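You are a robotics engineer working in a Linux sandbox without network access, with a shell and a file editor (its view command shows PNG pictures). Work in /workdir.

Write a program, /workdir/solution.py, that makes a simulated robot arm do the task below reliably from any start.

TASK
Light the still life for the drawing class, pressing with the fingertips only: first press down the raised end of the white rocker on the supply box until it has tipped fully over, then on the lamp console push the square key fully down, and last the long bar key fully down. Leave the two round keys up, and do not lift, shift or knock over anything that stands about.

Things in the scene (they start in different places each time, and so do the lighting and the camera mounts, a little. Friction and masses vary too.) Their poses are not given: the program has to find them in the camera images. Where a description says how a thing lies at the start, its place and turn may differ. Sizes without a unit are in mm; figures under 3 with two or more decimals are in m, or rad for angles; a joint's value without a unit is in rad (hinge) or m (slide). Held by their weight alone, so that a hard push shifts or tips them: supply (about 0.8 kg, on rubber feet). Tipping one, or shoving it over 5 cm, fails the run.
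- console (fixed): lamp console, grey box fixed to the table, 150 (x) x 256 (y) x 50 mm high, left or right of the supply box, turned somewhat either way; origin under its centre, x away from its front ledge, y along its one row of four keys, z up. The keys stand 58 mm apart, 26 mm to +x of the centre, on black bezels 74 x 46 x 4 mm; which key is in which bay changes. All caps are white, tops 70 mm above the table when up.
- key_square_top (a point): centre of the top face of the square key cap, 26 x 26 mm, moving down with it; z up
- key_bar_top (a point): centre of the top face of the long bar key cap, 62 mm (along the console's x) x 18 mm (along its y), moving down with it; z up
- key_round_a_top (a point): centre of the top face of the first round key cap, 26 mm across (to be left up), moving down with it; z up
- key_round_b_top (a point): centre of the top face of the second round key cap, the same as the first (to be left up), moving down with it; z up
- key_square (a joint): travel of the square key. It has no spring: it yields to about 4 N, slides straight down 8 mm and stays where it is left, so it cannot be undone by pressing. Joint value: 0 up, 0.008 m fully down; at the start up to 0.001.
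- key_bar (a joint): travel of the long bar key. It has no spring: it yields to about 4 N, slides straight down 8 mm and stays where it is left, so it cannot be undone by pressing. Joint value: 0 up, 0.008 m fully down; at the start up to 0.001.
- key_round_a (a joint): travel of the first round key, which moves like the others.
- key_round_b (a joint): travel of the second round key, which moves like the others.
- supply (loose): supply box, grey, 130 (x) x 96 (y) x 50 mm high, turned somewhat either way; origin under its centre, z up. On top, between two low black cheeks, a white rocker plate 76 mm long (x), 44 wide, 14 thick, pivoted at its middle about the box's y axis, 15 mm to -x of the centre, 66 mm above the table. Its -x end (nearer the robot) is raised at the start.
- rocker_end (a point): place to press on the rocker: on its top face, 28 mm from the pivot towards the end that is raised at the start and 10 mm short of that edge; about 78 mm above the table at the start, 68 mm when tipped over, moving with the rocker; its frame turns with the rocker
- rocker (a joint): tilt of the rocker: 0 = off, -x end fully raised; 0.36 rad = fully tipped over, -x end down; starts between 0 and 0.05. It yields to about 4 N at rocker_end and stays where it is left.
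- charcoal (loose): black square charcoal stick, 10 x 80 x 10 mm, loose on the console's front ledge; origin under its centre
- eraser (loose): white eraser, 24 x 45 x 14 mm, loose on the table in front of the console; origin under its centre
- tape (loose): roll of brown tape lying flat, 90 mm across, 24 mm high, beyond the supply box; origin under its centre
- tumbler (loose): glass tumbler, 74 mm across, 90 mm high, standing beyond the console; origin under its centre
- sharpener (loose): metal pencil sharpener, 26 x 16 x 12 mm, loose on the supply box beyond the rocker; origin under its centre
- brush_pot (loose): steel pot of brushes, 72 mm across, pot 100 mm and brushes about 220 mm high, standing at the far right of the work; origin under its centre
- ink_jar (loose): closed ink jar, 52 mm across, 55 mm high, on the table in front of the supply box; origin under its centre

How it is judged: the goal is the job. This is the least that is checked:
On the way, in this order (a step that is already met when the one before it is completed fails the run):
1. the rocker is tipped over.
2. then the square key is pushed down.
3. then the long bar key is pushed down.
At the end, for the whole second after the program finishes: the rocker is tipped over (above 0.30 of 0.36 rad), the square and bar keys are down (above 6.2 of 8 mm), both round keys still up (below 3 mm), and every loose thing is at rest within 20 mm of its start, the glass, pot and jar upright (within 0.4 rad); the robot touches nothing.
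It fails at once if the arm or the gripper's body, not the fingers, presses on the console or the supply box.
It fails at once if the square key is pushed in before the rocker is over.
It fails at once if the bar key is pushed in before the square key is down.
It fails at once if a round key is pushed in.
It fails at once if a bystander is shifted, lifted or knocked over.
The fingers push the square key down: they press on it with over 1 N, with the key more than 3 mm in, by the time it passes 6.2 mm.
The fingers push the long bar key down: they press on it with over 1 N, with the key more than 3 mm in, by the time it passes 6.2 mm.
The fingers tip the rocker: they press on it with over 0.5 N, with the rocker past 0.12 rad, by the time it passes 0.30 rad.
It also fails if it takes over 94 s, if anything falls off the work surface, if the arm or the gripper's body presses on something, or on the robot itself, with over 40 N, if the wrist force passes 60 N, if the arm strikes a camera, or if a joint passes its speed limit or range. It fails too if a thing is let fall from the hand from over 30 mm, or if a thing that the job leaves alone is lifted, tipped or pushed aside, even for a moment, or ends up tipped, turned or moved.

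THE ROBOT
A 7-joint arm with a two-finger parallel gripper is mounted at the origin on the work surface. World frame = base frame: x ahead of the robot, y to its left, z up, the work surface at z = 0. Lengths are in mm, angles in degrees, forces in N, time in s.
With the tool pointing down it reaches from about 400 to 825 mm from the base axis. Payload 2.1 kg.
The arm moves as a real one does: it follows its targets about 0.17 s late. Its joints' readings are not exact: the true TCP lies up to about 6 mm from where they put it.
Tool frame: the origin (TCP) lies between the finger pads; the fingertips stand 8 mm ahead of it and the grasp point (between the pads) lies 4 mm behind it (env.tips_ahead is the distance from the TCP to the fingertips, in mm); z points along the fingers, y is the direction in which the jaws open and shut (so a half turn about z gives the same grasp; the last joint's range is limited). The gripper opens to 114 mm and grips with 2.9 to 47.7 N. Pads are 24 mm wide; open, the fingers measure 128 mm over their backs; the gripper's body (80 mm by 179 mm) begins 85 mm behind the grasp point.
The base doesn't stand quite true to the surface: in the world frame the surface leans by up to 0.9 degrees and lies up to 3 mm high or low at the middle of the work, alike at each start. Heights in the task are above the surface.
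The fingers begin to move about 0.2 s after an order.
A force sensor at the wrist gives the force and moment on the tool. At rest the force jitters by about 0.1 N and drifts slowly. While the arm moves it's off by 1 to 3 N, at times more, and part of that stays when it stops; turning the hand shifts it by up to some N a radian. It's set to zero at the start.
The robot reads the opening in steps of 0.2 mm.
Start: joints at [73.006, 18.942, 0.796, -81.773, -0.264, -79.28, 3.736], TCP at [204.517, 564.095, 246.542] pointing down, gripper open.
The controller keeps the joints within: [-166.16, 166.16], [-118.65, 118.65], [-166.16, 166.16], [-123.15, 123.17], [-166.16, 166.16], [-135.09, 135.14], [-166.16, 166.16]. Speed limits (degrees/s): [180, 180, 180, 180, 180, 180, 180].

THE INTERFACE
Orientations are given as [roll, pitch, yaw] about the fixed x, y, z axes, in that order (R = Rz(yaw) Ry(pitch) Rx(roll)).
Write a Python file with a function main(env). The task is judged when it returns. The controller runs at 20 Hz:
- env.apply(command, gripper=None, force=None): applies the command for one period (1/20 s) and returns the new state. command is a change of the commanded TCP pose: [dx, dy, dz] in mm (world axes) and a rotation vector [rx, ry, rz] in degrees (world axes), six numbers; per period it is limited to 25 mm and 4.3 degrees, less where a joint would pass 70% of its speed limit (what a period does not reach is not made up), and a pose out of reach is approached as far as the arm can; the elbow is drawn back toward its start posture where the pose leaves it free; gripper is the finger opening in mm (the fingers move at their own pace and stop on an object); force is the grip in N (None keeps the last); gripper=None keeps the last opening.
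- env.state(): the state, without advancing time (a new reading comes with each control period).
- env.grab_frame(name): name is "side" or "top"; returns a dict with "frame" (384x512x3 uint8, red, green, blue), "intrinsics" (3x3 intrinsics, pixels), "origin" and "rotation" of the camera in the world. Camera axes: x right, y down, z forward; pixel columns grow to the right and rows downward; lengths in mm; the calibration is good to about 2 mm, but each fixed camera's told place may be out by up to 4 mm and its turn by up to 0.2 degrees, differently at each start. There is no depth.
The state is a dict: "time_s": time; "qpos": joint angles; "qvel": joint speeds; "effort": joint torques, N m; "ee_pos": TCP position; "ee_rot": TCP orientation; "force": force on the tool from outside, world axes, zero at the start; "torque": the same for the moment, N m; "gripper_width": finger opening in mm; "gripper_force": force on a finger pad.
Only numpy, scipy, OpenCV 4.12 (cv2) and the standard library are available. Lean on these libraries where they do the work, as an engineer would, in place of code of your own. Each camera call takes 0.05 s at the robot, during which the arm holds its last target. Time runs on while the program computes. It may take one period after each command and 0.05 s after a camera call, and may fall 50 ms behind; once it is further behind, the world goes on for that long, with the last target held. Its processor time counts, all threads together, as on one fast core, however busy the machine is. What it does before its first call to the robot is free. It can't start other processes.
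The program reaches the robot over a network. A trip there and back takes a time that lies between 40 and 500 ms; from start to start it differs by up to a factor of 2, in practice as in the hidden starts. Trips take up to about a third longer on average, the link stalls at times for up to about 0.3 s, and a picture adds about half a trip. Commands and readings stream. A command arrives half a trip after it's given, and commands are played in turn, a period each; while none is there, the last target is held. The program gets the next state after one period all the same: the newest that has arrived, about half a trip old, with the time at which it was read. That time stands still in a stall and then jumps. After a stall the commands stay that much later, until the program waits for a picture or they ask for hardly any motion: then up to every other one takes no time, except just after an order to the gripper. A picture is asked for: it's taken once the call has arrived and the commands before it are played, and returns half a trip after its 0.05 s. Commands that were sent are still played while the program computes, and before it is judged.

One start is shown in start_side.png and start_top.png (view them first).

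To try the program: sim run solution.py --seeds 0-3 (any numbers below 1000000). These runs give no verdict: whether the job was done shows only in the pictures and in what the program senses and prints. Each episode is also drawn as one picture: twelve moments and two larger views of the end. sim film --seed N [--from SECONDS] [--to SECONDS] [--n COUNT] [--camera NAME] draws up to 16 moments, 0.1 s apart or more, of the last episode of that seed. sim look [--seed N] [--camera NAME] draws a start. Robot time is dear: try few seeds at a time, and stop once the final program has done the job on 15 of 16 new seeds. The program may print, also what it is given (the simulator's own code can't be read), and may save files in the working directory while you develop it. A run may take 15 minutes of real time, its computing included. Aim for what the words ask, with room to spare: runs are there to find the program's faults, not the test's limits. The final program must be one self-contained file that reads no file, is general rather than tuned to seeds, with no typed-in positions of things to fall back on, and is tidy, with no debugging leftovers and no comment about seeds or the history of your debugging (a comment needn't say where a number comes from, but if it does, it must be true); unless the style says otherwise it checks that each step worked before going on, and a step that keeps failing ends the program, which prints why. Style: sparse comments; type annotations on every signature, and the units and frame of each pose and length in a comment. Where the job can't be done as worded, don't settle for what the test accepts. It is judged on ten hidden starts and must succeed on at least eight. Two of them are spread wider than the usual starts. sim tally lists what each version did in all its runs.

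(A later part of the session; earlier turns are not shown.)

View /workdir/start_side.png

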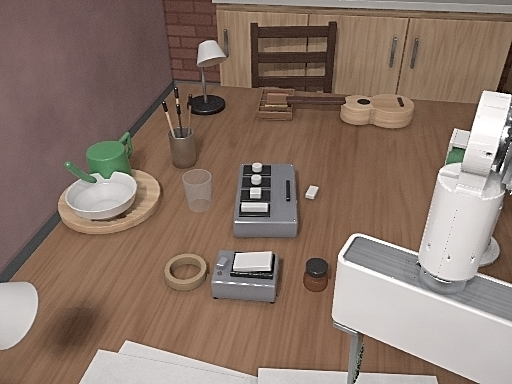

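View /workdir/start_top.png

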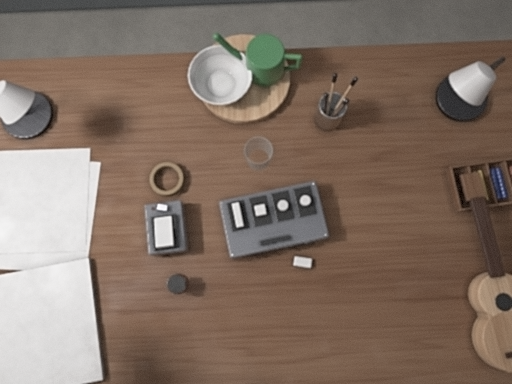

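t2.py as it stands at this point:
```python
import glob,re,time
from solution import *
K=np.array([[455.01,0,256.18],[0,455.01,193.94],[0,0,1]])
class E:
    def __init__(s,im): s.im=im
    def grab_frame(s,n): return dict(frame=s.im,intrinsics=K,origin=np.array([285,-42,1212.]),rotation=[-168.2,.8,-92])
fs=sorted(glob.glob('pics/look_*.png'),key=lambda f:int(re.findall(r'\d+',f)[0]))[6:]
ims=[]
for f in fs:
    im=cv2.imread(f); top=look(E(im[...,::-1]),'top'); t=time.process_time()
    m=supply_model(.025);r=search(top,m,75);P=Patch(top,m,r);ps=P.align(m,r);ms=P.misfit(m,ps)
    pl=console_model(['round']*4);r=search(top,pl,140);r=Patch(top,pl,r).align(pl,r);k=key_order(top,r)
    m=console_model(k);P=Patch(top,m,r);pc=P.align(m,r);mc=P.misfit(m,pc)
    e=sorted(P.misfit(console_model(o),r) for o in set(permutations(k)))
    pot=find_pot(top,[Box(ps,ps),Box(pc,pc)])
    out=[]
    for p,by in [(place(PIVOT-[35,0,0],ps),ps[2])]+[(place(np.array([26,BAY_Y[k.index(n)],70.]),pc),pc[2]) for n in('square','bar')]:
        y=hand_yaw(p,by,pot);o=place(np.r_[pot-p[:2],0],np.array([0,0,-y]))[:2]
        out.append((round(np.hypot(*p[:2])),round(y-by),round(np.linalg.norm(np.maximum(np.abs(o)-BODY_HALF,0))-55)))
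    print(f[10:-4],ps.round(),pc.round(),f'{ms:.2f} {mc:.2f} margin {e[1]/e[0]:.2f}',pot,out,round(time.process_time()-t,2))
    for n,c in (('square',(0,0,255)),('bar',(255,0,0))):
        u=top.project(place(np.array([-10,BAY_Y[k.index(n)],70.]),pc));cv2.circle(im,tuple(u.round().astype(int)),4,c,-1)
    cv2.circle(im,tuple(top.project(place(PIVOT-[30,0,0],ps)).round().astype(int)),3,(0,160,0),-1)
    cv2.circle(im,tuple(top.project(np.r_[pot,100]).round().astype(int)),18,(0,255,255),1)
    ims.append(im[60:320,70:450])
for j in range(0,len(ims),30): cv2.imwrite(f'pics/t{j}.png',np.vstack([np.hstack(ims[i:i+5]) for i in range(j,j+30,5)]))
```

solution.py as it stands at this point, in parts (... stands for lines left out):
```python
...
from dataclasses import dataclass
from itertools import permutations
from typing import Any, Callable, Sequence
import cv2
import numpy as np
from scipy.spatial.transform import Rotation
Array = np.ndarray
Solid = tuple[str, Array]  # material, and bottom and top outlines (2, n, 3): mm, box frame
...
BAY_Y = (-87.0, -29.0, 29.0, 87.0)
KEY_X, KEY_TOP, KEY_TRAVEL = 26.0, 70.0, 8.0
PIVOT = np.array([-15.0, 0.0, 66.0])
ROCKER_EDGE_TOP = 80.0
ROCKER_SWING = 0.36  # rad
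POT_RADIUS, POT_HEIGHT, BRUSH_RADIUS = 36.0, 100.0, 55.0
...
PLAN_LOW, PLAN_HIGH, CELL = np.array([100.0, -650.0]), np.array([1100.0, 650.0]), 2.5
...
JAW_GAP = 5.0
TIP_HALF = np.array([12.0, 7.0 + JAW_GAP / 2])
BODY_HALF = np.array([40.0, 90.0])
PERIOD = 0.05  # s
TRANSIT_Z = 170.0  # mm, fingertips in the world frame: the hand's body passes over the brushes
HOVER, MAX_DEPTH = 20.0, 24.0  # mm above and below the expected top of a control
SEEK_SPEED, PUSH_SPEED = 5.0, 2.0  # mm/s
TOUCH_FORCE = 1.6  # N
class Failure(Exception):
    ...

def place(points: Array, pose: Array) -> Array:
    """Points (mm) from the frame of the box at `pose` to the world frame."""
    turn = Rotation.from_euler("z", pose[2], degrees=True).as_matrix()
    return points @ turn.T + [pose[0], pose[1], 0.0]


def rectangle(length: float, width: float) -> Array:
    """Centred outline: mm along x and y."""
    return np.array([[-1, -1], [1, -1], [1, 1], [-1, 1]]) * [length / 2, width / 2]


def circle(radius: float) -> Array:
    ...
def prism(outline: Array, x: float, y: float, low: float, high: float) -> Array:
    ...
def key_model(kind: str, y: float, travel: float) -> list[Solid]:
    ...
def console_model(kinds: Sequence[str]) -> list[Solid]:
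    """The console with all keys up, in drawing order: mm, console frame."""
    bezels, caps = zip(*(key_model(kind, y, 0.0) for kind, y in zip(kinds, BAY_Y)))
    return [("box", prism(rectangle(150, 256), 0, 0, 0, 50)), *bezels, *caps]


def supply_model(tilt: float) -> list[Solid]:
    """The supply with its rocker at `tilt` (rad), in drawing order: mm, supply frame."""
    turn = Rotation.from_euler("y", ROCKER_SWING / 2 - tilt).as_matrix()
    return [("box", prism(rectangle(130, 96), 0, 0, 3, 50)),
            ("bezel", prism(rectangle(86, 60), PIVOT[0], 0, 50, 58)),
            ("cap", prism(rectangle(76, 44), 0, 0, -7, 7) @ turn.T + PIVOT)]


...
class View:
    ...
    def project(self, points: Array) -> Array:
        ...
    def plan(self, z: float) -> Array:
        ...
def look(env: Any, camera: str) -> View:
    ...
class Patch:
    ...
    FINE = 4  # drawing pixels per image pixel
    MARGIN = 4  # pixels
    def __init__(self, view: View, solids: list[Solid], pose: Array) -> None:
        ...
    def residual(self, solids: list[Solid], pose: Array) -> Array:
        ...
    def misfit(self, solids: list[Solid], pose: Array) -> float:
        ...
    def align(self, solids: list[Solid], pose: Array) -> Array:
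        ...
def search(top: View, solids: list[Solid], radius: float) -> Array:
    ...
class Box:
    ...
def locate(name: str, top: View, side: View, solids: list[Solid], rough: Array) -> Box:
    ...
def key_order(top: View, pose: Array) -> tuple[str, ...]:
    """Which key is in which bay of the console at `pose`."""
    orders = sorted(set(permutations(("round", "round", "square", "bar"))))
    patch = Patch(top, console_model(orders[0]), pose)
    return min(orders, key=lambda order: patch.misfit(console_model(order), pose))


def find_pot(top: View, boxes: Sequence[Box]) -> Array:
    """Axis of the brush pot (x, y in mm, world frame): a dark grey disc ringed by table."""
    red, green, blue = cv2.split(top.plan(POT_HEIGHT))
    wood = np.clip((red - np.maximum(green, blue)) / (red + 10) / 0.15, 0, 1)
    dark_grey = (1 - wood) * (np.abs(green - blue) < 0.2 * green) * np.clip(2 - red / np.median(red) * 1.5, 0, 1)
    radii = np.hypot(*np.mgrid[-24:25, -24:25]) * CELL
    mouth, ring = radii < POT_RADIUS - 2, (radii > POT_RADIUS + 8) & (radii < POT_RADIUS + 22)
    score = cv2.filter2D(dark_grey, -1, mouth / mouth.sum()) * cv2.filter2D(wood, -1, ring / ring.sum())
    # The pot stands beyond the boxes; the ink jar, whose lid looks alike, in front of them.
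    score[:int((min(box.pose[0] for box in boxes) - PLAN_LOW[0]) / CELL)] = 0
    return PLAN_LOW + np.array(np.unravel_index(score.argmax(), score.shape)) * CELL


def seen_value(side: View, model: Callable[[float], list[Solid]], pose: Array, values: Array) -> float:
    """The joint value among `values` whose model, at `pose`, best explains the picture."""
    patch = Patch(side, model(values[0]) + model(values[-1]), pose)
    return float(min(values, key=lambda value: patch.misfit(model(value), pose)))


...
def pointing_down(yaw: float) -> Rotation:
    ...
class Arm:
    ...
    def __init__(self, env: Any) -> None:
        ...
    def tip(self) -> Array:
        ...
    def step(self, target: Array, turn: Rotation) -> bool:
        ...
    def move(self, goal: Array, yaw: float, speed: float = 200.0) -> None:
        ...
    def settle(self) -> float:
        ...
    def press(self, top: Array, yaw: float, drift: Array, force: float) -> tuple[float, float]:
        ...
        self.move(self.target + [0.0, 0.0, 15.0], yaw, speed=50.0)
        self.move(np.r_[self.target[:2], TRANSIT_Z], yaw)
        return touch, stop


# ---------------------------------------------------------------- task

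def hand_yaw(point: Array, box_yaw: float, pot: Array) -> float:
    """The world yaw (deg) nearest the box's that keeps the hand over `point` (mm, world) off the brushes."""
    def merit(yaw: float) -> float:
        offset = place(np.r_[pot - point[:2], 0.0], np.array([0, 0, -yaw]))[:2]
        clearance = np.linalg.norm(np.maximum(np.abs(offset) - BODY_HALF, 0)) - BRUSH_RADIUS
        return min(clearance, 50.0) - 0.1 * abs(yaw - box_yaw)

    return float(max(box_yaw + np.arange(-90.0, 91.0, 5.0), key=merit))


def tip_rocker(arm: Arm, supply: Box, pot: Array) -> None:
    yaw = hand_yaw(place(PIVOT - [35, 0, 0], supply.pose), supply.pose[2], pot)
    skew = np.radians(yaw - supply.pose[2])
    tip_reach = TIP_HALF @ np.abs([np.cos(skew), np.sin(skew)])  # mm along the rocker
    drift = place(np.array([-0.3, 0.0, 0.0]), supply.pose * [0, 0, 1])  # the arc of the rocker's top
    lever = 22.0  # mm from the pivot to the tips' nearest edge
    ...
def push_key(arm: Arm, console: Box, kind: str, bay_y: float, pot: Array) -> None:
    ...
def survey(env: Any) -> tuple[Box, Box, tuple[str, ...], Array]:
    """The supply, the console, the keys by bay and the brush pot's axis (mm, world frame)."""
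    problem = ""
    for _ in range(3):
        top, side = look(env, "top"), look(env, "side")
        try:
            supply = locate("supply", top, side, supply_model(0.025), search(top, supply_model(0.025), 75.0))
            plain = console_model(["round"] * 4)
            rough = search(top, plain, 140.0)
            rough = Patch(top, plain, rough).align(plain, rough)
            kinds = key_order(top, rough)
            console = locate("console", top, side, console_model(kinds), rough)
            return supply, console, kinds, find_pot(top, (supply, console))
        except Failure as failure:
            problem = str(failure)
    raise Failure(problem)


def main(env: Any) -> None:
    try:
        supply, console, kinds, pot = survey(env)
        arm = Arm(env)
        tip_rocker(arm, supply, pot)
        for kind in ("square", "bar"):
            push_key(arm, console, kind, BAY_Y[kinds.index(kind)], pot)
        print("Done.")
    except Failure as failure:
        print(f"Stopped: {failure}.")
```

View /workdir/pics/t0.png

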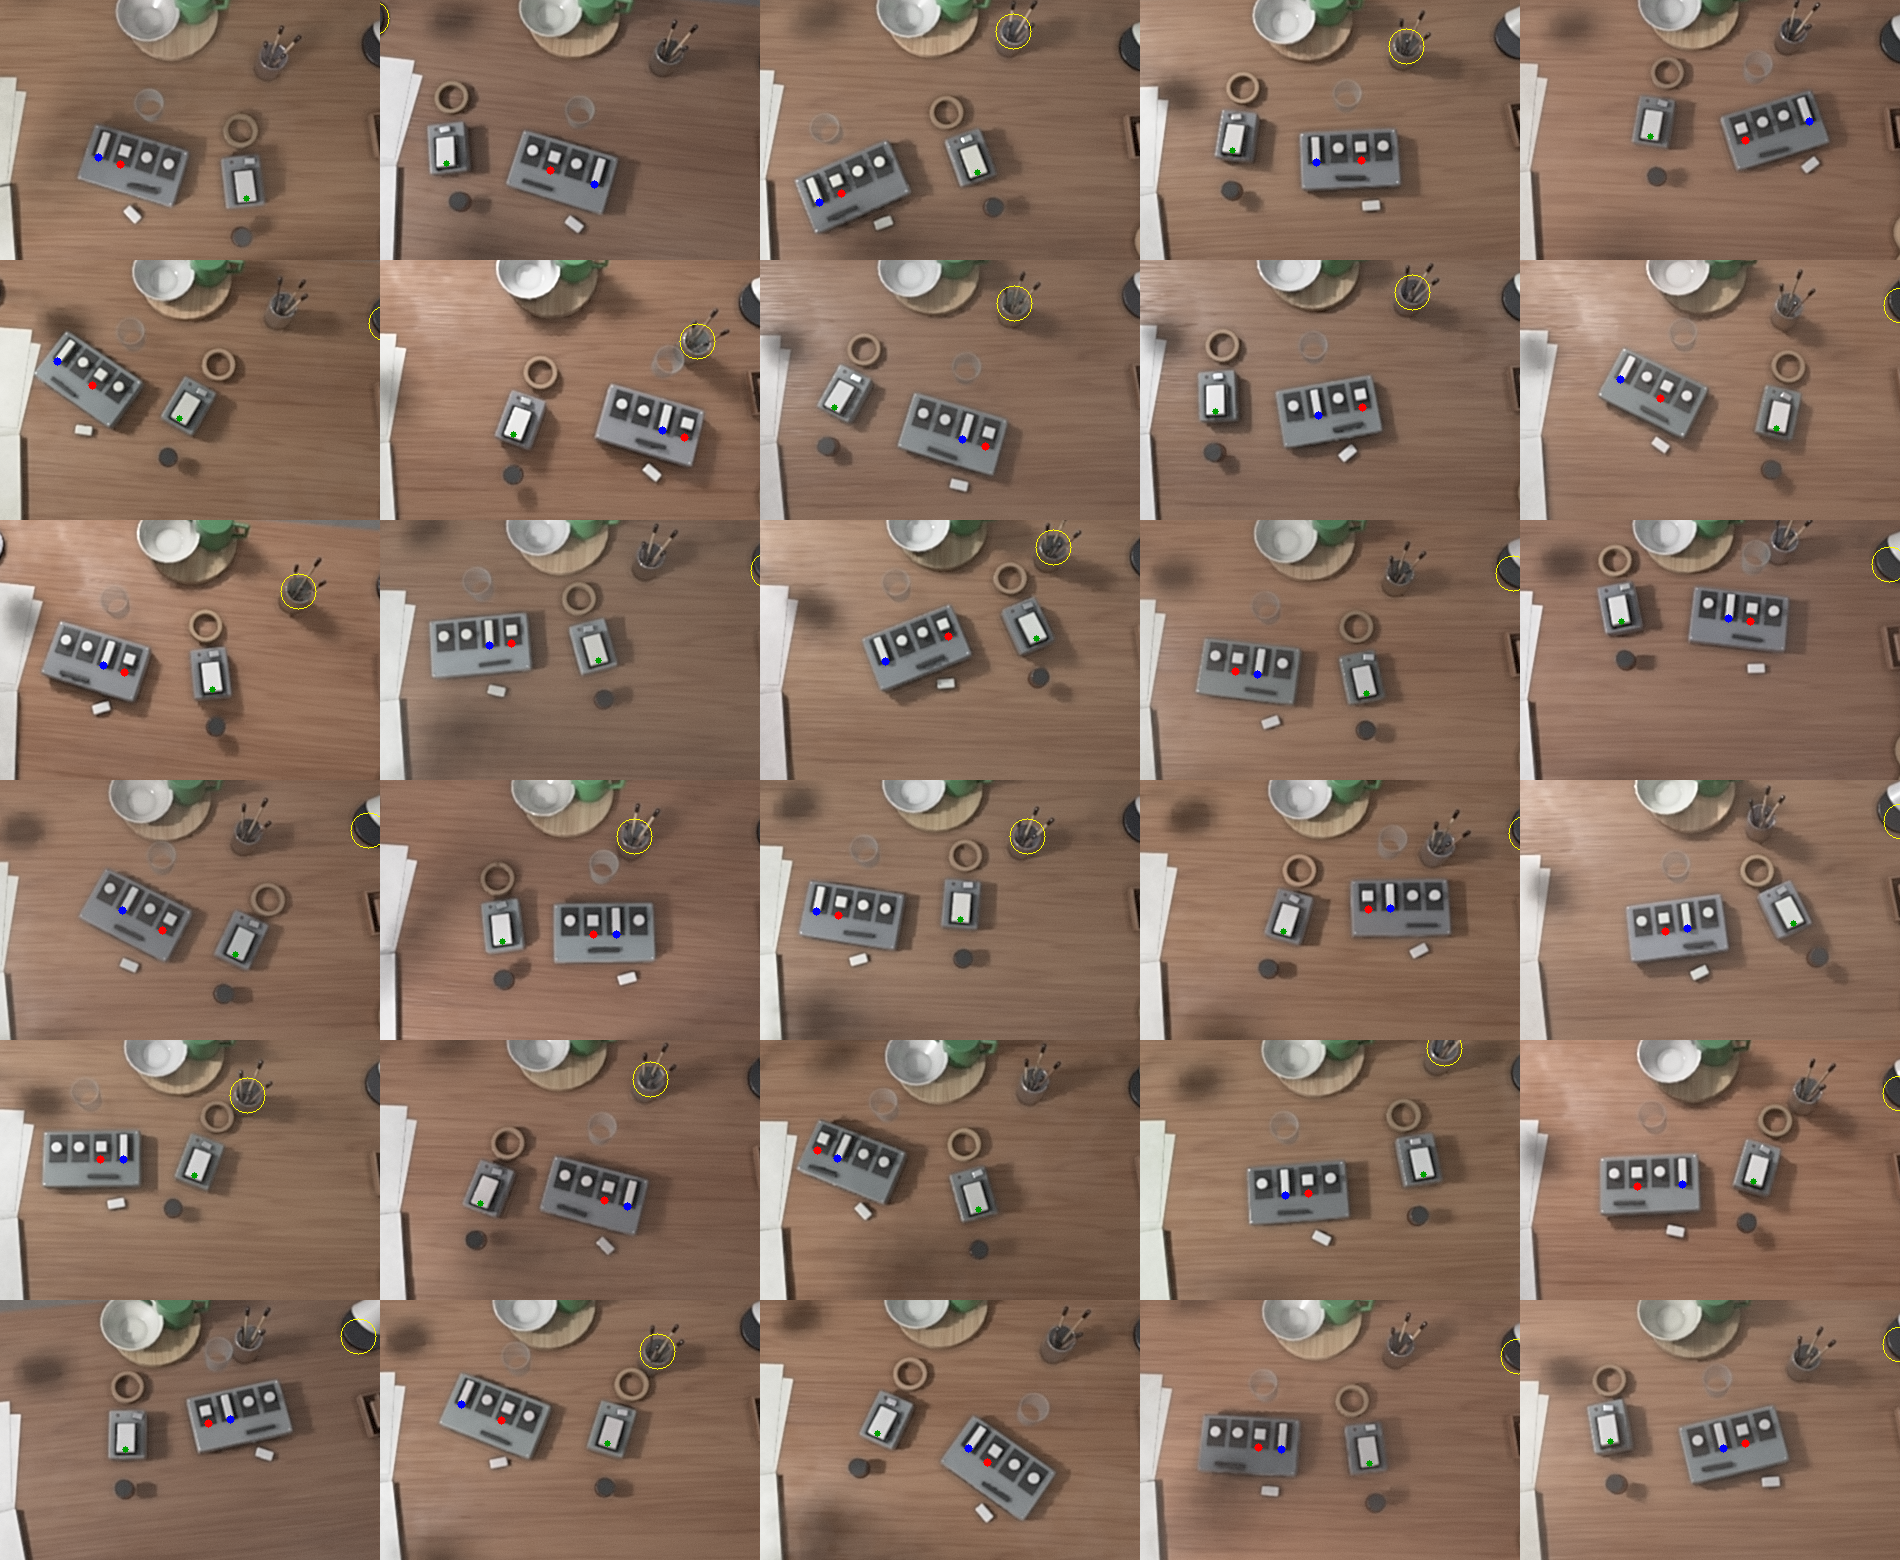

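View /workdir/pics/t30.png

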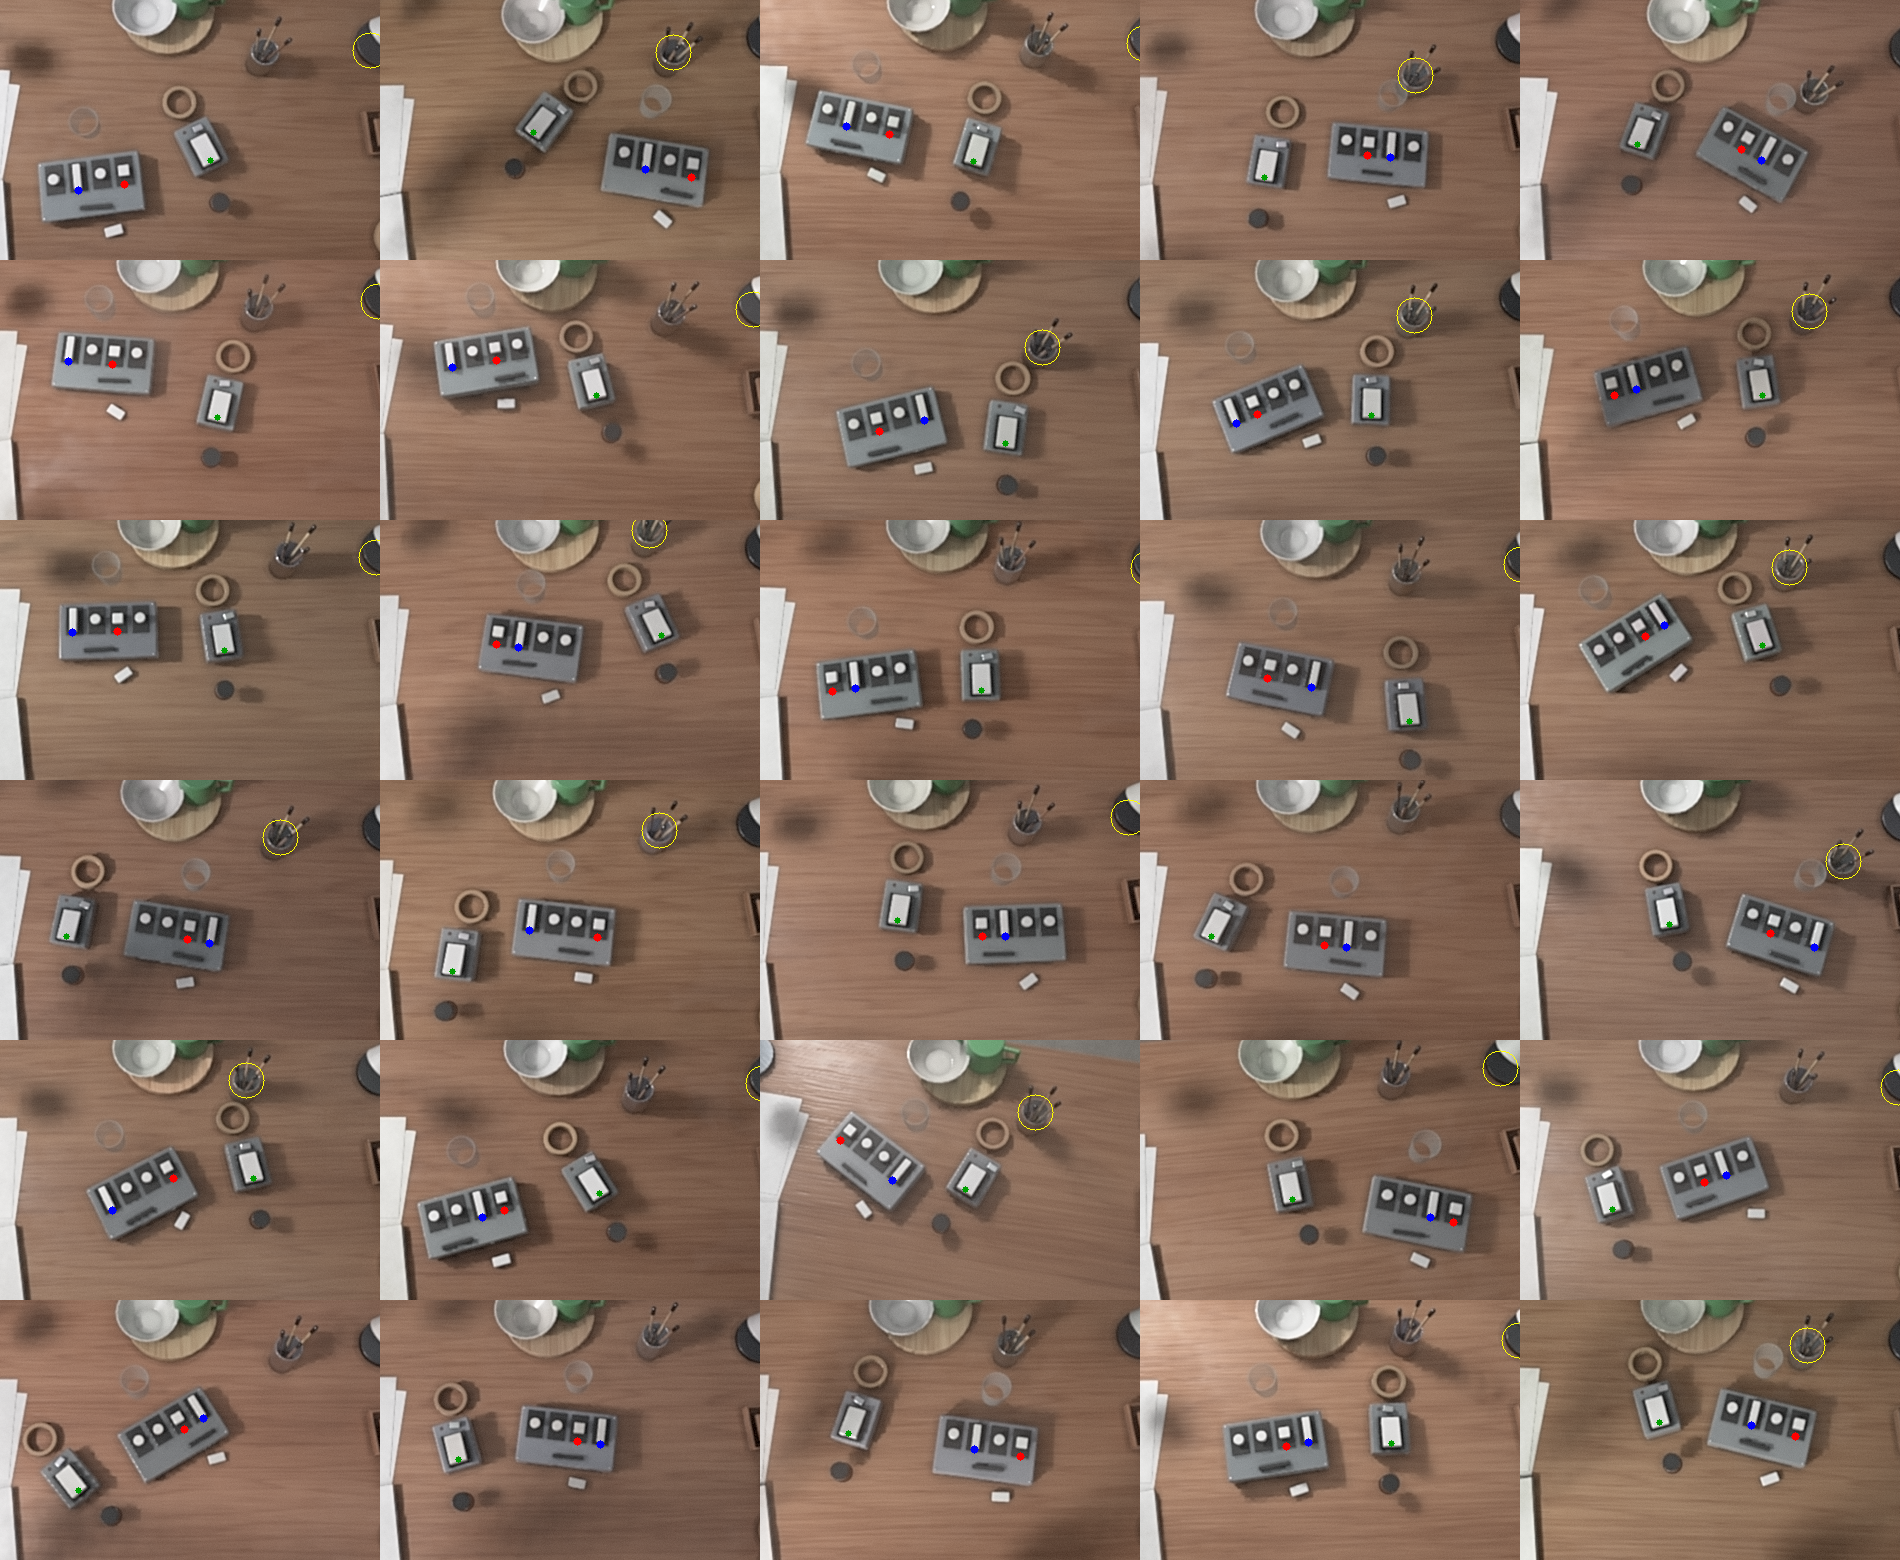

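```bash
cd /workdir; python3 - <<'E'
s=open('solution.py').read()
a=s.index('def find_pot');b=s.index('def seen_value')
s=s[:a]+'''def find_pots(top: View, supply: Box) -> Array:
    """Places (x, y in mm, world frame) that look like the brush pot: a dark grey disc ringed by table."""
    red, green, blue = cv2.split(top.plan(POT_HEIGHT))
    wood = np.clip((red - np.maximum(green, blue)) / (red + 10) / 0.15, 0, 1)
    dark = np.clip(2 - 1.5 * red / np.median(red), 0, 1)
    dark_grey = dark * (1 - wood) * (np.abs(green - blue) < 0.2 * green)
    radii = np.hypot(*np.mgrid[-24:25, -24:25]) * CELL
    mouth, ring = radii < POT_RADIUS - 2, (radii > POT_RADIUS + 8) & (radii < POT_RADIUS + 22)
    score = cv2.filter2D(dark_grey, -1, mouth / mouth.sum()) * cv2.filter2D(wood, -1, ring / ring.sum())
    peaks = (score > 0.15) & (score == cv2.dilate(score, np.ones((31, 31))))
    places = PLAN_LOW + np.argwhere(peaks) * CELL
    find_pots.s=score[peaks][places[:, 0] > supply.pose[0]]
    return places[places[:, 0] > supply.pose[0]]  # the ink jar's lid, in front of the supply, looks alike


'''+s[b:]
s=s.replace('''        offset = place(np.r_[pot - point[:2], 0.0], np.array([0, 0, -yaw]))[:2]
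        clearance = np.linalg.norm(np.maximum(np.abs(offset) - BODY_HALF, 0)) - BRUSH_RADIUS
        return min(clearance, 50.0) - 0.1 * abs(yaw - box_yaw)
''','''        offsets = (pots - point[:2]) @ pointing_down(yaw).as_matrix()[:2, :2]  # mm, tool frame
        clearances = np.linalg.norm(np.maximum(np.abs(offsets) - BODY_HALF, 0), axis=1) - BRUSH_RADIUS
        return clearances.min(initial=50.0) - 0.1 * abs(yaw - box_yaw)
''').replace('pot: Array','pots: Array').replace(', pot)',', pots)').replace('kinds, pot =','kinds, pots =').replace('find_pot(top, (supply, console))','find_pots(top, supply)').replace("the brush pot's axis (mm","the pot-like places (mm").replace('> 0.4:\n        raise','> 0.45:\n        raise')
open('solution.py','w').write(s)
t=open('t2.py').read()
t=t.replace('pot=find_pot(top,[Box(ps,ps),Box(pc,pc)])','pots=find_pots(top,Box(ps,ps));i=np.argmin(np.linalg.norm(pots-[740,-280],axis=1));pot=pots[i];oth=[(tuple(int(v) for v in p),round(float(c),2)) for j,(p,c) in enumerate(zip(pots,find_pots.s)) if j!=i and abs(p[1])<420 and p[0]<900]').replace('hand_yaw(p,by,pot)','hand_yaw(p,by,pots)')
t=t.replace("print(f[10:-4],ps.round(),pc.round(),f'{ms:.2f} {mc:.2f} margin {e[1]/e[0]:.2f}',pot,out,round(time.process_time()-t,2))","print(f[10:-4],pot,round(float(find_pots.s[i]),2),out,oth)")
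open('t2.py','w').write(t)
E
OMP_NUM_THREADS=1 OPENBLAS_NUM_THREADS=1 python3 t2.py
```

```text
7 [ 712.5 -265. ] 0.34 [(394, -5, 269), (503, 0, 308), (537, 0, 344)] [((432, -185), 0.28), ((442, 200), 0.27), ((455, 0), 0.36), ((502, 87), 0.27), ((515, 167), 0.32), ((847, 112), 0.16)]
8 [ 722.5 -307.5] 0.34 [(532, 0, 487), (467, 0, 269), (442, 0, 248)] []
9 [ 785. -220.] 0.54 [(434, -10, 260), (484, 0, 443), (497, 0, 499)] [((497, -107), 0.26)]
10 [ 742.5 -250. ] 0.51 [(530, -25, 399), (504, 0, 161), (488, 35, 204)] [((547, 160), 0.3)]
11 [ 785. -270.] 0.36 [(532, -20, 340), (552, -70, 168), (651, 0, 106)] [((580, -200), 0.27), ((585, -280), 0.35), ((585, 72), 0.29), ((890, 107), 0.18)]
12 [ 745.  -292.5] 0.45 [(458, -15, 306), (615, 0, 369), (712, 0, 434)] [((505, -75), 0.32), ((540, 270), 0.18), ((542, 110), 0.4), ((620, 185), 0.25), ((652, 255), 0.31), ((855, 67), 0.17)]
13 [ 642.5 -372.5] 0.68 [(435, -20, 403), (553, -55, 54), (537, 85, 61)] [((477, 47), 0.29), ((497, -167), 0.36), ((870, 112), 0.18)]
14 [ 752.5 -220. ] 0.59 [(561, 0, 406), (444, 0, 244), (449, 0, 244)] []
15 [ 782.5 -267.5] 0.52 [(547, -30, 462), (535, 0, 163), (506, 0, 232)] [((552, 210), 0.25)]
16 [ 745.  -257.5] 0.39 [(473, 0, 227), (554, -80, 231), (628, 0, 306)] [((502, -220), 0.3), ((520, 2), 0.37), ((537, 195), 0.26), ((605, 152), 0.24)]
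17 [ 672.5 -327.5] 0.59 [(439, 0, 190), (530, 0, 317), (562, -85, 383)] [((500, 285), 0.28), ((505, -92), 0.29), ((512, 95), 0.36), ((570, 265), 0.35), ((632, 365), 0.16), ((857, 57), 0.2)]
18 [ 772.5 -262.5] 0.4 [(514, -10, 180), (604, 0, 258), (614, -85, 356)] [((577, -120), 0.23), ((585, 275), 0.28), ((595, 92), 0.3)]
19 [ 792.5 -325. ] 0.66 [(615, 25, 94), (606, 0, 200), (562, -55, 395)] [((605, -32), 0.37), ((610, -210), 0.31), ((785, -80), 0.2), ((887, 85), 0.17)]
20 [ 725.  -232.5] 0.48 [(437, 5, 193), (558, 0, 320), (532, -85, 291)] [((492, -107), 0.32), ((505, 65), 0.38), ((535, 240), 0.33), ((850, 120), 0.19)]
21 [ 820.  -252.5] 0.45 [(645, 0, 331), (663, 0, 94), (660, 0, 98)] [((875, 122), 0.15)]
22 [ 730.  -202.5] 0.36 [(440, -10, 195), (515, 0, 197), (583, 0, 219)] [((472, -202), 0.33), ((472, 107), 0.24), ((512, -5), 0.36), ((537, 190), 0.26), ((602, 150), 0.32), ((847, 135), 0.18)]
23 [ 717.5 -217.5] 0.51 [(475, -20, 294), (516, 80, 89), (529, -80, 67)] [((507, -217), 0.4), ((512, -40), 0.36), ((532, 105), 0.31)]
24 [ 715. -250.] 0.53 [(511, -10, 158), (616, 0, 356), (650, 0, 408)] [((575, -97), 0.27), ((585, 195), 0.24), ((585, 277), 0.28)]
25 [ 690. -335.] 0.47 [(488, -20, 340), (587, 0, 76), (602, 85, 38)] [((540, 27), 0.29), ((565, -307), 0.42), ((570, -135), 0.36), ((860, 82), 0.18)]
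26 [ 772.5 -185. ] 0.27 [(553, 20, 170), (524, 0, 215), (525, 0, 177)] [((547, -197), 0.27), ((872, 117), 0.18)]
27 [ 720. -200.] 0.47 [(519, -15, 157), (635, 0, 249), (619, 0, 193)] [((572, -102), 0.31), ((607, 110), 0.31), ((607, 292), 0.32), ((627, 205), 0.24), ((872, 92), 0.19)]
28 [ 762.5 -262.5] 0.57 [(492, -25, 446), (508, 0, 204), (509, 70, 146)] [((510, 125), 0.35), ((520, -117), 0.28), ((525, -32), 0.38), ((885, 82), 0.17)]
29 [ 757.5 -275. ] 0.45 [(442, -10, 240), (695, 0, 424), (653, 0, 380)] [((495, 130), 0.25), ((502, -112), 0.24), ((562, 107), 0.38), ((565, 295), 0.25), ((630, 267), 0.34)]
30 [ 845.  -357.5] 0.52 [(585, 0, 230), (512, 0, 351), (515, 0, 395)] [((577, -237), 0.28), ((585, -290), 0.29), ((855, 97), 0.19)]
31 [ 727.5 -302.5] 0.4 [(519, -15, 181), (555, -75, 387), (537, 75, 237)] [((545, 90), 0.24), ((552, -195), 0.3), ((855, 107), 0.2)]
32 [ 767.5 -207.5] 0.36 [(501, 0, 286), (591, 0, 78), (612, -85, 35)] [((542, -262), 0.28), ((582, -80), 0.31), ((612, -247), 0.38)]
33 [ 727.5 -277.5] 0.51 [(511, -15, 179), (613, 0, 267), (685, 0, 356)] [((552, -182), 0.31), ((575, 42), 0.36), ((580, 245), 0.18), ((632, 125), 0.26), ((650, 207), 0.29), ((877, 125), 0.16)]
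34 [ 760. -340.] 0.41 [(550, -25, 429), (502, 0, 241), (524, 5, 238)] [((580, 77), 0.31), ((875, 92), 0.19)]
35 [ 747.5 -235. ] 0.26 [(462, 10, 192), (549, 0, 279), (532, 0, 237)] [((512, -112), 0.34), ((532, 67), 0.32), ((545, 177), 0.27), ((547, 237), 0.32), ((852, 97), 0.18)]
36 [ 710. -300.] 0.4 [(554, -25, 400), (548, 0, 97), (526, 0, 145)] [((585, 185), 0.26), ((785, -67), 0.19), ((855, 107), 0.22)]
37 [ 725. -245.] 0.46 [(461, -5, 166), (457, 0, 321), (492, 0, 421)] [((527, -75), 0.25), ((875, 125), 0.16)]
38 [ 722.5 -317.5] 0.53 [(533, 0, 294), (560, 0, 177), (519, 0, 177)] []
39 [ 747.5 -282.5] 0.44 [(458, -10, 257), (573, 0, 278), (629, -85, 397)] [((510, -142), 0.3), ((557, 85), 0.36), ((602, 265), 0.34), ((887, 80), 0.22)]
40 [ 662.5 -267.5] 0.56 [(434, -20, 339), (520, 85, 52), (531, -80, 30)] [((480, 82), 0.27), ((487, -250), 0.41), ((510, -82), 0.38), ((855, 120), 0.17)]
41 [ 617.5 -312.5] 0.35 [(521, -20, 337), (531, 0, 85), (517, 0, 85)] [((560, 90), 0.34)]
42 [ 740.  -227.5] 0.17 [(469, -15, 210), (665, 0, 238), (713, 0, 349)] [((517, -152), 0.26), ((560, 82), 0.27), ((587, 270), 0.16), ((635, 80), 0.31), ((660, 252), 0.26), ((665, 172), 0.23)]
43 [ 722.5 -312.5] 0.21 [(527, -5, 140), (675, 0, 324), (695, 0, 440)] [((565, 255), 0.17), ((575, 67), 0.35), ((592, -110), 0.25), ((642, 262), 0.22), ((660, 80), 0.33), ((667, 172), 0.21), ((890, 110), 0.19)]
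44 [ 630.  -282.5] 0.57 [(425, -5, 167), (491, 0, 308), (495, 0, 193)] [((460, -205), 0.28), ((460, 202), 0.34), ((500, 117), 0.24), ((502, 22), 0.31), ((872, 107), 0.2)]
45 [ 717.5 -267.5] 0.54 [(484, -10, 183), (536, 0, 324), (535, -75, 425)] [((532, -172), 0.3), ((542, 135), 0.23), ((555, 40), 0.39), ((850, 115), 0.19)]
46 [ 727.5 -307.5] 0.51 [(541, 0, 120), (602, 0, 397), (598, -80, 388)] [((562, 205), 0.41), ((587, -165), 0.35), ((605, 35), 0.44), ((870, 95), 0.22)]
47 [ 775. -310.] 0.45 [(544, -10, 175), (644, 0, 324), (680, 0, 436)] [((600, -142), 0.28), ((625, 70), 0.39), ((630, 247), 0.29), ((647, 165), 0.24), ((875, 105), 0.18)]
48 [ 842.5 -265. ] 0.52 [(629, 25, 141), (609, 0, 329), (588, 0, 291)] [((615, -220), 0.29), ((872, 112), 0.18)]
49 [ 762.5 -212.5] 0.45 [(440, -10, 256), (542, 0, 399), (523, 85, 366)] [((477, 252), 0.33), ((497, 72), 0.4), ((500, -137), 0.3), ((875, 85), 0.22)]
50 [ 727.5 -250. ] 0.34 [(415, -5, 290), (514, 0, 280), (475, 0, 224)] [((405, 0), 0.38), ((417, 117), 0.25), ((420, -245), 0.32), ((445, 172), 0.31), ((480, -15), 0.34), ((515, 72), 0.26), ((517, 155), 0.34), ((855, 100), 0.2)]
51 [ 740.  -257.5] 0.49 [(567, -10, 102), (624, 0, 268), (644, 0, 211)] [((607, 175), 0.23), ((610, -180), 0.27), ((640, 85), 0.29)]
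52 [ 712.5 -282.5] 0.56 [(547, -25, 474), (496, 0, 190), (493, 70, 148)] [((525, -20), 0.27), ((537, 220), 0.32), ((855, 100), 0.18)]
53 [ 730.  -282.5] 0.5 [(464, -30, 524), (509, 0, 165), (525, 0, 249)] [((450, 205), 0.3), ((452, 67), 0.22), ((497, -120), 0.37), ((527, 47), 0.3), ((530, -35), 0.26), ((855, 120), 0.16)]
54 [ 755. -255.] 0.43 [(516, -20, 303), (514, 25, 139), (530, 0, 162)] [((572, 50), 0.28), ((882, 135), 0.19)]
55 [ 790.  -252.5] 0.37 [(543, -25, 505), (482, 0, 254), (481, 0, 242)] [((527, 192), 0.3)]
56 [ 642.5 -387.5] 0.62 [(501, -15, 319), (543, 0, 102), (559, 0, 99)] [((572, 47), 0.27)]
57 [ 762.5 -200. ] 0.59 [(543, 5, 157), (546, -10, 153), (502, 0, 322)] [((577, -180), 0.3), ((870, 122), 0.18)]
58 [ 735.  -232.5] 0.48 [(481, -10, 151), (490, 0, 299), (496, 0, 353)] [((540, -95), 0.22), ((867, 90), 0.15)]
59 [ 672.5 -267.5] 0.42 [(485, -15, 176), (688, 0, 336), (548, 0, 245)] [((525, -137), 0.25), ((535, 60), 0.28), ((645, 200), 0.23), ((737, -60), 0.18), ((860, 27), 0.19), ((877, -315), 0.21)]
60 [ 777.5 -225. ] 0.33 [(462, -15, 286), (554, 0, 243), (531, 0, 224)] [((532, 42), 0.25), ((847, 160), 0.17)]
61 [ 760.  -282.5] 0.38 [(484, -30, 442), (537, 80, 213), (558, 85, 163)] [((497, -152), 0.35), ((510, 185), 0.26), ((522, 40), 0.35), ((572, -130), 0.38), ((880, 107), 0.16)]
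62 [ 735.  -307.5] 0.33 [(455, 45, 508), (569, 0, 194), (600, 0, 136)] [((445, 57), 0.33), ((512, 90), 0.39), ((530, -97), 0.42), ((570, 27), 0.26), ((597, -57), 0.33), ((840, 115), 0.19)]
63 [ 770. -275.] 0.37 [(524, 0, 449), (544, 0, 178), (546, 0, 165)] [((535, -127), 0.34), ((557, 42), 0.36), ((567, -42), 0.26), ((860, 115), 0.17)]
64 [ 755. -210.] 0.4 [(575, -25, 367), (545, 0, 157), (528, 0, 157)] [((592, 160), 0.32), ((875, 132), 0.19)]
65 [ 785. -255.] 0.33 [(530, -5, 203), (538, 0, 262), (540, 0, 216)] [((545, 7), 0.33), ((550, 105), 0.25), ((565, -212), 0.32), ((862, 112), 0.21)]
66 [ 742.5 -305. ] 0.58 [(562, -20, 279), (608, 0, 105), (599, 0, 105)] [((630, 72), 0.3), ((872, 102), 0.18)]
```

```bash
cd /workdir; python3 - <<'E'
s=open('solution.py').read()
a=s.index('    peaks = (score');b=s.index('def seen_value')
s=s[:a]+'''    peaks = (score > 0.12) & (score == cv2.dilate(score, np.ones((21, 21))))
    places = PLAN_LOW + np.argwhere(peaks) * CELL
    for box, size in ((supply, SUPPLY_SIZE), (console, CONSOLE_SIZE)):
        places = places[gaps(places, box.pose, np.array(size) / 2) > POT_RADIUS - 5]
    return places[places[:, 0] > supply.pose[0]]  # the ink jar's lid, in front of the supply, looks alike


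'''+s[b:]
s=s.replace('def find_pots(top: View, supply: Box)','def find_pots(top: View, supply: Box, console: Box)').replace('find_pots(top, supply)','find_pots(top, supply, console)')
s=s.replace('rectangle(150, 256)','rectangle(*CONSOLE_SIZE)').replace('rectangle(130, 96)','rectangle(*SUPPLY_SIZE)').replace('BAY_Y = (','CONSOLE_SIZE, SUPPLY_SIZE = (150.0, 256.0), (130.0, 96.0)\nBAY_Y = (')
s=s.replace('''def rectangle(''','''def gaps(places: Array, pose: Array, half_size: Array) -> Array:
    """Distances (mm) of `places` (x, y in mm, world frame) from a rectangle at `pose`."""
    turn = Rotation.from_euler("z", pose[2], degrees=True).as_matrix()[:2, :2]
    return np.linalg.norm(np.maximum(np.abs((places - pose[:2]) @ turn) - half_size, 0), axis=1)


def rectangle(''')
a=s.index('        offsets = (pots');b=s.index('        return clearances')
s=s[:a]+'        clearances = gaps(pots, np.r_[point[:2], yaw], BODY_HALF) - BRUSH_RADIUS\n'+s[b:]
s=s.replace('np.arange(-90.0, 91.0, 5.0)','np.arange(-60.0, 61.0, 5.0)')
open('solution.py','w').write(s)
t=open('t2.py').read()
t=t.replace('Box(ps,ps))','Box(ps,ps),Box(pc,pc));find_pots.s=np.zeros(99)')
open('t2.py','w').write(t)
E
OMP_NUM_THREADS=1 OPENBLAS_NUM_THREADS=1 python3 t2.py | awk '{print}' | cut -c1-150
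cat > wrap_tail.py <<'E'

import pickle as _pk, os as _os
_main = main
def main(env):
    rec = dict(log=[], frames=[], press=[])
    class P:
        tips_ahead = env.tips_ahead
        def state(s): return env.state()
        def apply(s, c, gripper=None, force=None):
            st = env.apply(c, gripper=gripper, force=force); rec['log'].append((np.array(c), st)); return st
        def grab_frame(s, n):
            f = env.grab_frame(n); rec['frames'].append((n, f, len(rec['log']))); return f
    global survey
    sv = survey
    def survey(e):
        r = sv(e); rec['survey'] = (r[0].pose, r[0].side_pose, r[1].pose, r[1].side_pose, r[2], r[3]); return r
    mv = Arm.move
    def move(s, goal, yaw, speed=200.0):
        if speed == 50.0 and SNAP:
            rec['press'].append((env.grab_frame('side'), env.state(), yaw))
        mv(s, goal, yaw, speed)
    Arm.move = move
    try: _main(P())
    finally:
        name = 'r_%d' % abs(rec['frames'][0][1]['origin'][0] * 1000)
        print(name, [np.round(x, 1).tolist() for x in rec['survey'][:4]], rec['survey'][4])
        _pk.dump(rec, open('/workdir/data/%s.pkl' % name, 'wb'))
SNAP = True
E
cat solution.py wrap_tail.py > dev.py; sim run dev.py --seeds 1-3
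```

```text
7 [ 712.5 -265. ] 0.0 [(394, 0, 261), (503, 0, 308), (537, 0, 344)] [((847, 112), 0.0)]
8 [ 722.5 -307.5] 0.0 [(532, 0, 487), (467, 0, 269), (442, 0, 248)] [((867, 52), 0.0)]
9 [ 785. -220.] 0.0 [(434, 0, 248), (484, 0, 443), (497, 0, 499)] [((872, 112), 0.0)]
10 [ 742.5 -250. ] 0.0 [(530, 0, 376), (504, 0, 161), (488, 0, 210)] [((847, 120), 0.0)]
11 [ 785. -270.] 0.0 [(532, 0, 319), (552, 0, 143), (651, 0, 106)] [((890, 107), 0.0)]
12 [ 745.  -292.5] 0.0 [(458, 0, 298), (615, 0, 369), (712, 0, 434)] [((855, 67), 0.0)]
13 [ 642.5 -372.5] 0.0 [(435, 0, 382), (553, 0, 110), (537, 0, 110)] [((870, 112), 0.0)]
14 [ 752.5 -220. ] 0.0 [(561, 0, 406), (444, 0, 244), (449, 0, 244)] [((872, 110), 0.0)]
15 [ 782.5 -267.5] 0.0 [(547, 0, 443), (535, 0, 163), (506, 0, 232)] [((790, -42), 0.0), ((887, 112), 0.0)]
16 [ 745.  -257.5] 0.0 [(473, 0, 227), (554, 0, 249), (628, 0, 306)] [((885, 82), 0.0)]
17 [ 672.5 -327.5] 0.0 [(439, 0, 190), (530, 0, 317), (562, 0, 362)] [((632, 365), 0.0), ((857, 57), 0.0)]
18 [ 772.5 -262.5] 0.0 [(514, 0, 168), (604, 0, 258), (614, 0, 312)] []
19 [ 792.5 -325. ] 0.0 [(615, 0, 117), (606, 0, 200), (562, 0, 373)] [((772, -2), 0.0), ((785, -80), 0.0), ((887, 85), 0.0)]
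20 [ 725.  -232.5] 0.0 [(437, 0, 200), (558, 0, 320), (532, 0, 276)] [((850, 120), 0.0)]
21 [ 820.  -252.5] 0.0 [(645, 0, 331), (663, 0, 94), (660, 0, 98)] [((875, 122), 0.0)]
22 [ 730.  -202.5] 0.0 [(440, 0, 210), (515, 0, 197), (583, 0, 219)] [((847, 135), 0.0)]
23 [ 717.5 -217.5] 0.0 [(475, 0, 282), (516, 0, 121), (529, 0, 120)] [((855, 75), 0.0)]
24 [ 715. -250.] 0.0 [(511, 0, 145), (616, 0, 356), (650, 0, 408)] [((870, 102), 0.0)]
25 [ 690. -335.] 0.0 [(488, 0, 319), (587, 0, 76), (602, -10, 53)] [((860, 82), 0.0)]
26 [ 772.5 -185. ] 0.0 [(553, 0, 196), (524, 0, 215), (525, 0, 177)] [((872, 117), 0.0)]
27 [ 720. -200.] 0.0 [(519, 0, 150), (635, 0, 249), (619, 0, 193)] [((872, 92), 0.0)]
28 [ 762.5 -262.5] 0.0 [(492, 0, 412), (508, 0, 204), (509, 0, 204)] [((885, 82), 0.0)]
29 [ 757.5 -275. ] 0.0 [(442, 0, 229), (695, 0, 424), (653, 0, 380)] [((840, 87), 0.0)]
30 [ 845.  -357.5] 0.0 [(585, 0, 230), (512, 0, 351), (515, 0, 395)] [((855, 97), 0.0)]
31 [ 727.5 -302.5] 0.0 [(519, 0, 171), (555, 0, 333), (537, 0, 229)] [((595, 390), 0.0), ((772, -60), 0.0), ((855, 107), 0.0)]
32 [ 767.5 -207.5] 0.0 [(501, 0, 286), (591, 0, 78), (612, 0, 63)] []
33 [ 727.5 -277.5] 0.0 [(511, 0, 174), (613, 0, 267), (685, 0, 356)] [((877, 125), 0.0)]
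34 [ 760. -340.] 0.0 [(550, 0, 398), (502, 0, 241), (524, 0, 241)] [((875, 92), 0.0)]
35 [ 747.5 -235. ] 0.0 [(462, 0, 206), (549, 0, 279), (532, 0, 237)] [((852, 97), 0.0)]
36 [ 710. -300.] 0.0 [(554, 0, 401), (548, 0, 97), (526, 0, 145)] [((785, -67), 0.0), ((855, 107), 0.0)]
37 [ 725. -245.] 0.0 [(461, 0, 163), (457, 0, 321), (492, 0, 421)] [((875, 125), 0.0)]
38 [ 722.5 -317.5] 0.0 [(533, 0, 294), (560, 5, 184), (519, 0, 177)] [((595, -262), 0.0), ((835, 97), 0.0)]
39 [ 747.5 -282.5] 0.0 [(458, 0, 248), (573, 0, 278), (629, 0, 370)] [((800, -87), 0.0), ((887, 80), 0.0)]
40 [ 662.5 -267.5] 0.0 [(434, 0, 319), (520, 0, 83), (531, 0, 82)] [((855, 120), 0.0)]
41 [ 617.5 -312.5] 0.0 [(521, 0, 322), (531, 0, 85), (517, 0, 85)] []
42 [ 740.  -227.5] 0.0 [(469, 0, 209), (665, 0, 238), (713, 0, 349)] [((872, 115), 0.0)]
43 [ 722.5 -312.5] 0.0 [(527, 0, 137), (675, 0, 324), (695, 0, 440)] [((890, 110), 0.0)]
44 [ 630.  -282.5] 0.0 [(425, 0, 163), (491, 0, 308), (495, 0, 193)] [((872, 107), 0.0)]
45 [ 717.5 -267.5] 0.0 [(484, 0, 169), (536, 0, 324), (535, 0, 382)] [((850, 115), 0.0)]
46 [ 727.5 -307.5] 0.0 [(541, 0, 120), (602, 0, 397), (598, 0, 339)] [((870, 95), 0.0)]
47 [ 775. -310.] 0.0 [(544, 0, 164), (644, 0, 324), (680, 0, 436)] [((875, 105), 0.0)]
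48 [ 842.5 -265. ] 0.0 [(629, 0, 175), (609, 0, 329), (588, 0, 291)] [((872, 112), 0.0)]
49 [ 762.5 -212.5] 0.0 [(440, 0, 246), (542, 0, 399), (523, 0, 348)] [((875, 85), 0.0)]
50 [ 727.5 -250. ] 0.0 [(415, 0, 290), (514, 0, 280), (475, 0, 224)] [((855, 100), 0.0)]
51 [ 740.  -257.5] 0.0 [(567, 0, 87), (624, 0, 268), (644, 0, 211)] [((875, 117), 0.0)]
52 [ 712.5 -282.5] 0.0 [(547, 0, 455), (496, 0, 190), (493, 0, 172)] [((855, 100), 0.0)]
53 [ 730.  -282.5] 0.0 [(464, 0, 494), (509, 0, 165), (525, 0, 249)] [((855, 120), 0.0)]
54 [ 755. -255.] 0.0 [(516, 0, 282), (514, 0, 166), (530, 0, 162)] [((882, 135), 0.0)]
55 [ 790.  -252.5] 0.0 [(543, 0, 471), (482, 0, 254), (481, 0, 242)] [((875, 110), 0.0)]
56 [ 642.5 -387.5] 0.0 [(501, 0, 323), (543, 0, 102), (559, 0, 99)] [((792, -72), 0.0), ((875, 102), 0.0)]
57 [ 762.5 -200. ] 0.0 [(543, 0, 162), (546, 0, 153), (502, 0, 322)] [((870, 122), 0.0)]
58 [ 735.  -232.5] 0.0 [(481, 0, 143), (490, 0, 299), (496, 0, 353)] [((867, 90), 0.0)]
59 [ 672.5 -267.5] 0.0 [(485, 0, 172), (688, 0, 336), (548, 0, 245)] [((737, -60), 0.0), ((860, 27), 0.0), ((877, -315), 0.0)]
60 [ 777.5 -225. ] 0.0 [(462, 0, 274), (554, 0, 243), (531, 0, 224)] [((792, -27), 0.0), ((847, 160), 0.0)]
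61 [ 760.  -282.5] 0.0 [(484, 0, 434), (537, 0, 193), (558, 0, 141)] [((880, 107), 0.0)]
62 [ 735.  -307.5] 0.0 [(455, 0, 500), (569, 0, 194), (600, 0, 136)] [((840, 115), 0.0)]
63 [ 770. -275.] 0.0 [(524, 0, 449), (544, 0, 178), (546, 0, 165)] [((860, 115), 0.0)]
64 [ 755. -210.] 0.0 [(575, 0, 339), (545, 0, 157), (528, 0, 157)] [((875, 132), 0.0)]
65 [ 785. -255.] 0.0 [(530, 0, 199), (538, 0, 262), (540, 0, 216)] [((862, 112), 0.0)]
66 [ 742.5 -305. ] 0.0 [(562, 0, 281), (608, 0, 105), (599, 0, 105)] [((872, 102), 0.0)]
seed 1: ran (48.79 s, 0.43 s of it while the program computed)
  peaks (forces smoothed over 0.04 s; joint_speed as a share of its limit): {'wrist_N': 15.68, 'joint_speed': 0.28}
  printed:
    rocker: gave way by 11.6 mm, seen at 0.34 rad
    square key: gave way by 8.3 mm, seen 8.0 mm down
    bar key: gave way by 7.5 mm, seen 8.5 mm down
    Done.
    r_269668 [[500.2, 132.4, 0.4], [501.5, 126.7, 0.0], [503.6, -192.8, 21.7], [505.0, -195.6, 21.7]] ('bar', 'square', 'round', 'round')
seed 2: ran (45.79 s, 0.4 s of it while the program computed)
  peaks (forces smoothed over 0.04 s; joint_speed as a share of its limit): {'wrist_N': 19.91, 'joint_speed': 0.14}
  printed:
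    rocker: gave way by 9.5 mm, seen at 0.26 rad
    rocker: gave way by 0.8 mm, seen at 0.26 rad
    rocker: gave way by 0.9 mm, seen at 0.26 rad
    Stopped: the rocker did not tip over.
    r_279312 [[563.9, -140.5, -12.2], [565.0, -140.2, -13.7], [507.6, 134.8, -11.2], [508.3, 134.7, -11.4]] ('round', 'square', 'round', 'bar')
seed 3: ran (50.46 s, 0.41 s of it while the program computed)
  peaks (forces smoothed over 0.04 s; joint_speed as a share of its limit): {'wrist_N': 15.63, 'joint_speed': 0.33}
  printed:
    rocker: gave way by 10.2 mm, seen at 0.35 rad
    square key: gave way by 8.0 mm, seen 9.5 mm down
    bar key: gave way by 7.8 mm, seen 8.0 mm down
    Done.
    r_292561 [[479.6, 54.0, -37.5], [480.2, 49.2, -37.9], [363.9, -211.8, -20.4], [363.5, -212.1, -20.8]] ('square', 'round', 'bar', 'round')
seed 1 drawn, picture: /workdir/pics/film_8_1.png
seed 2 drawn, picture: /workdir/pics/film_8_2.png
seed 3 drawn, picture: /workdir/pics/film_8_3.png
3 run
```

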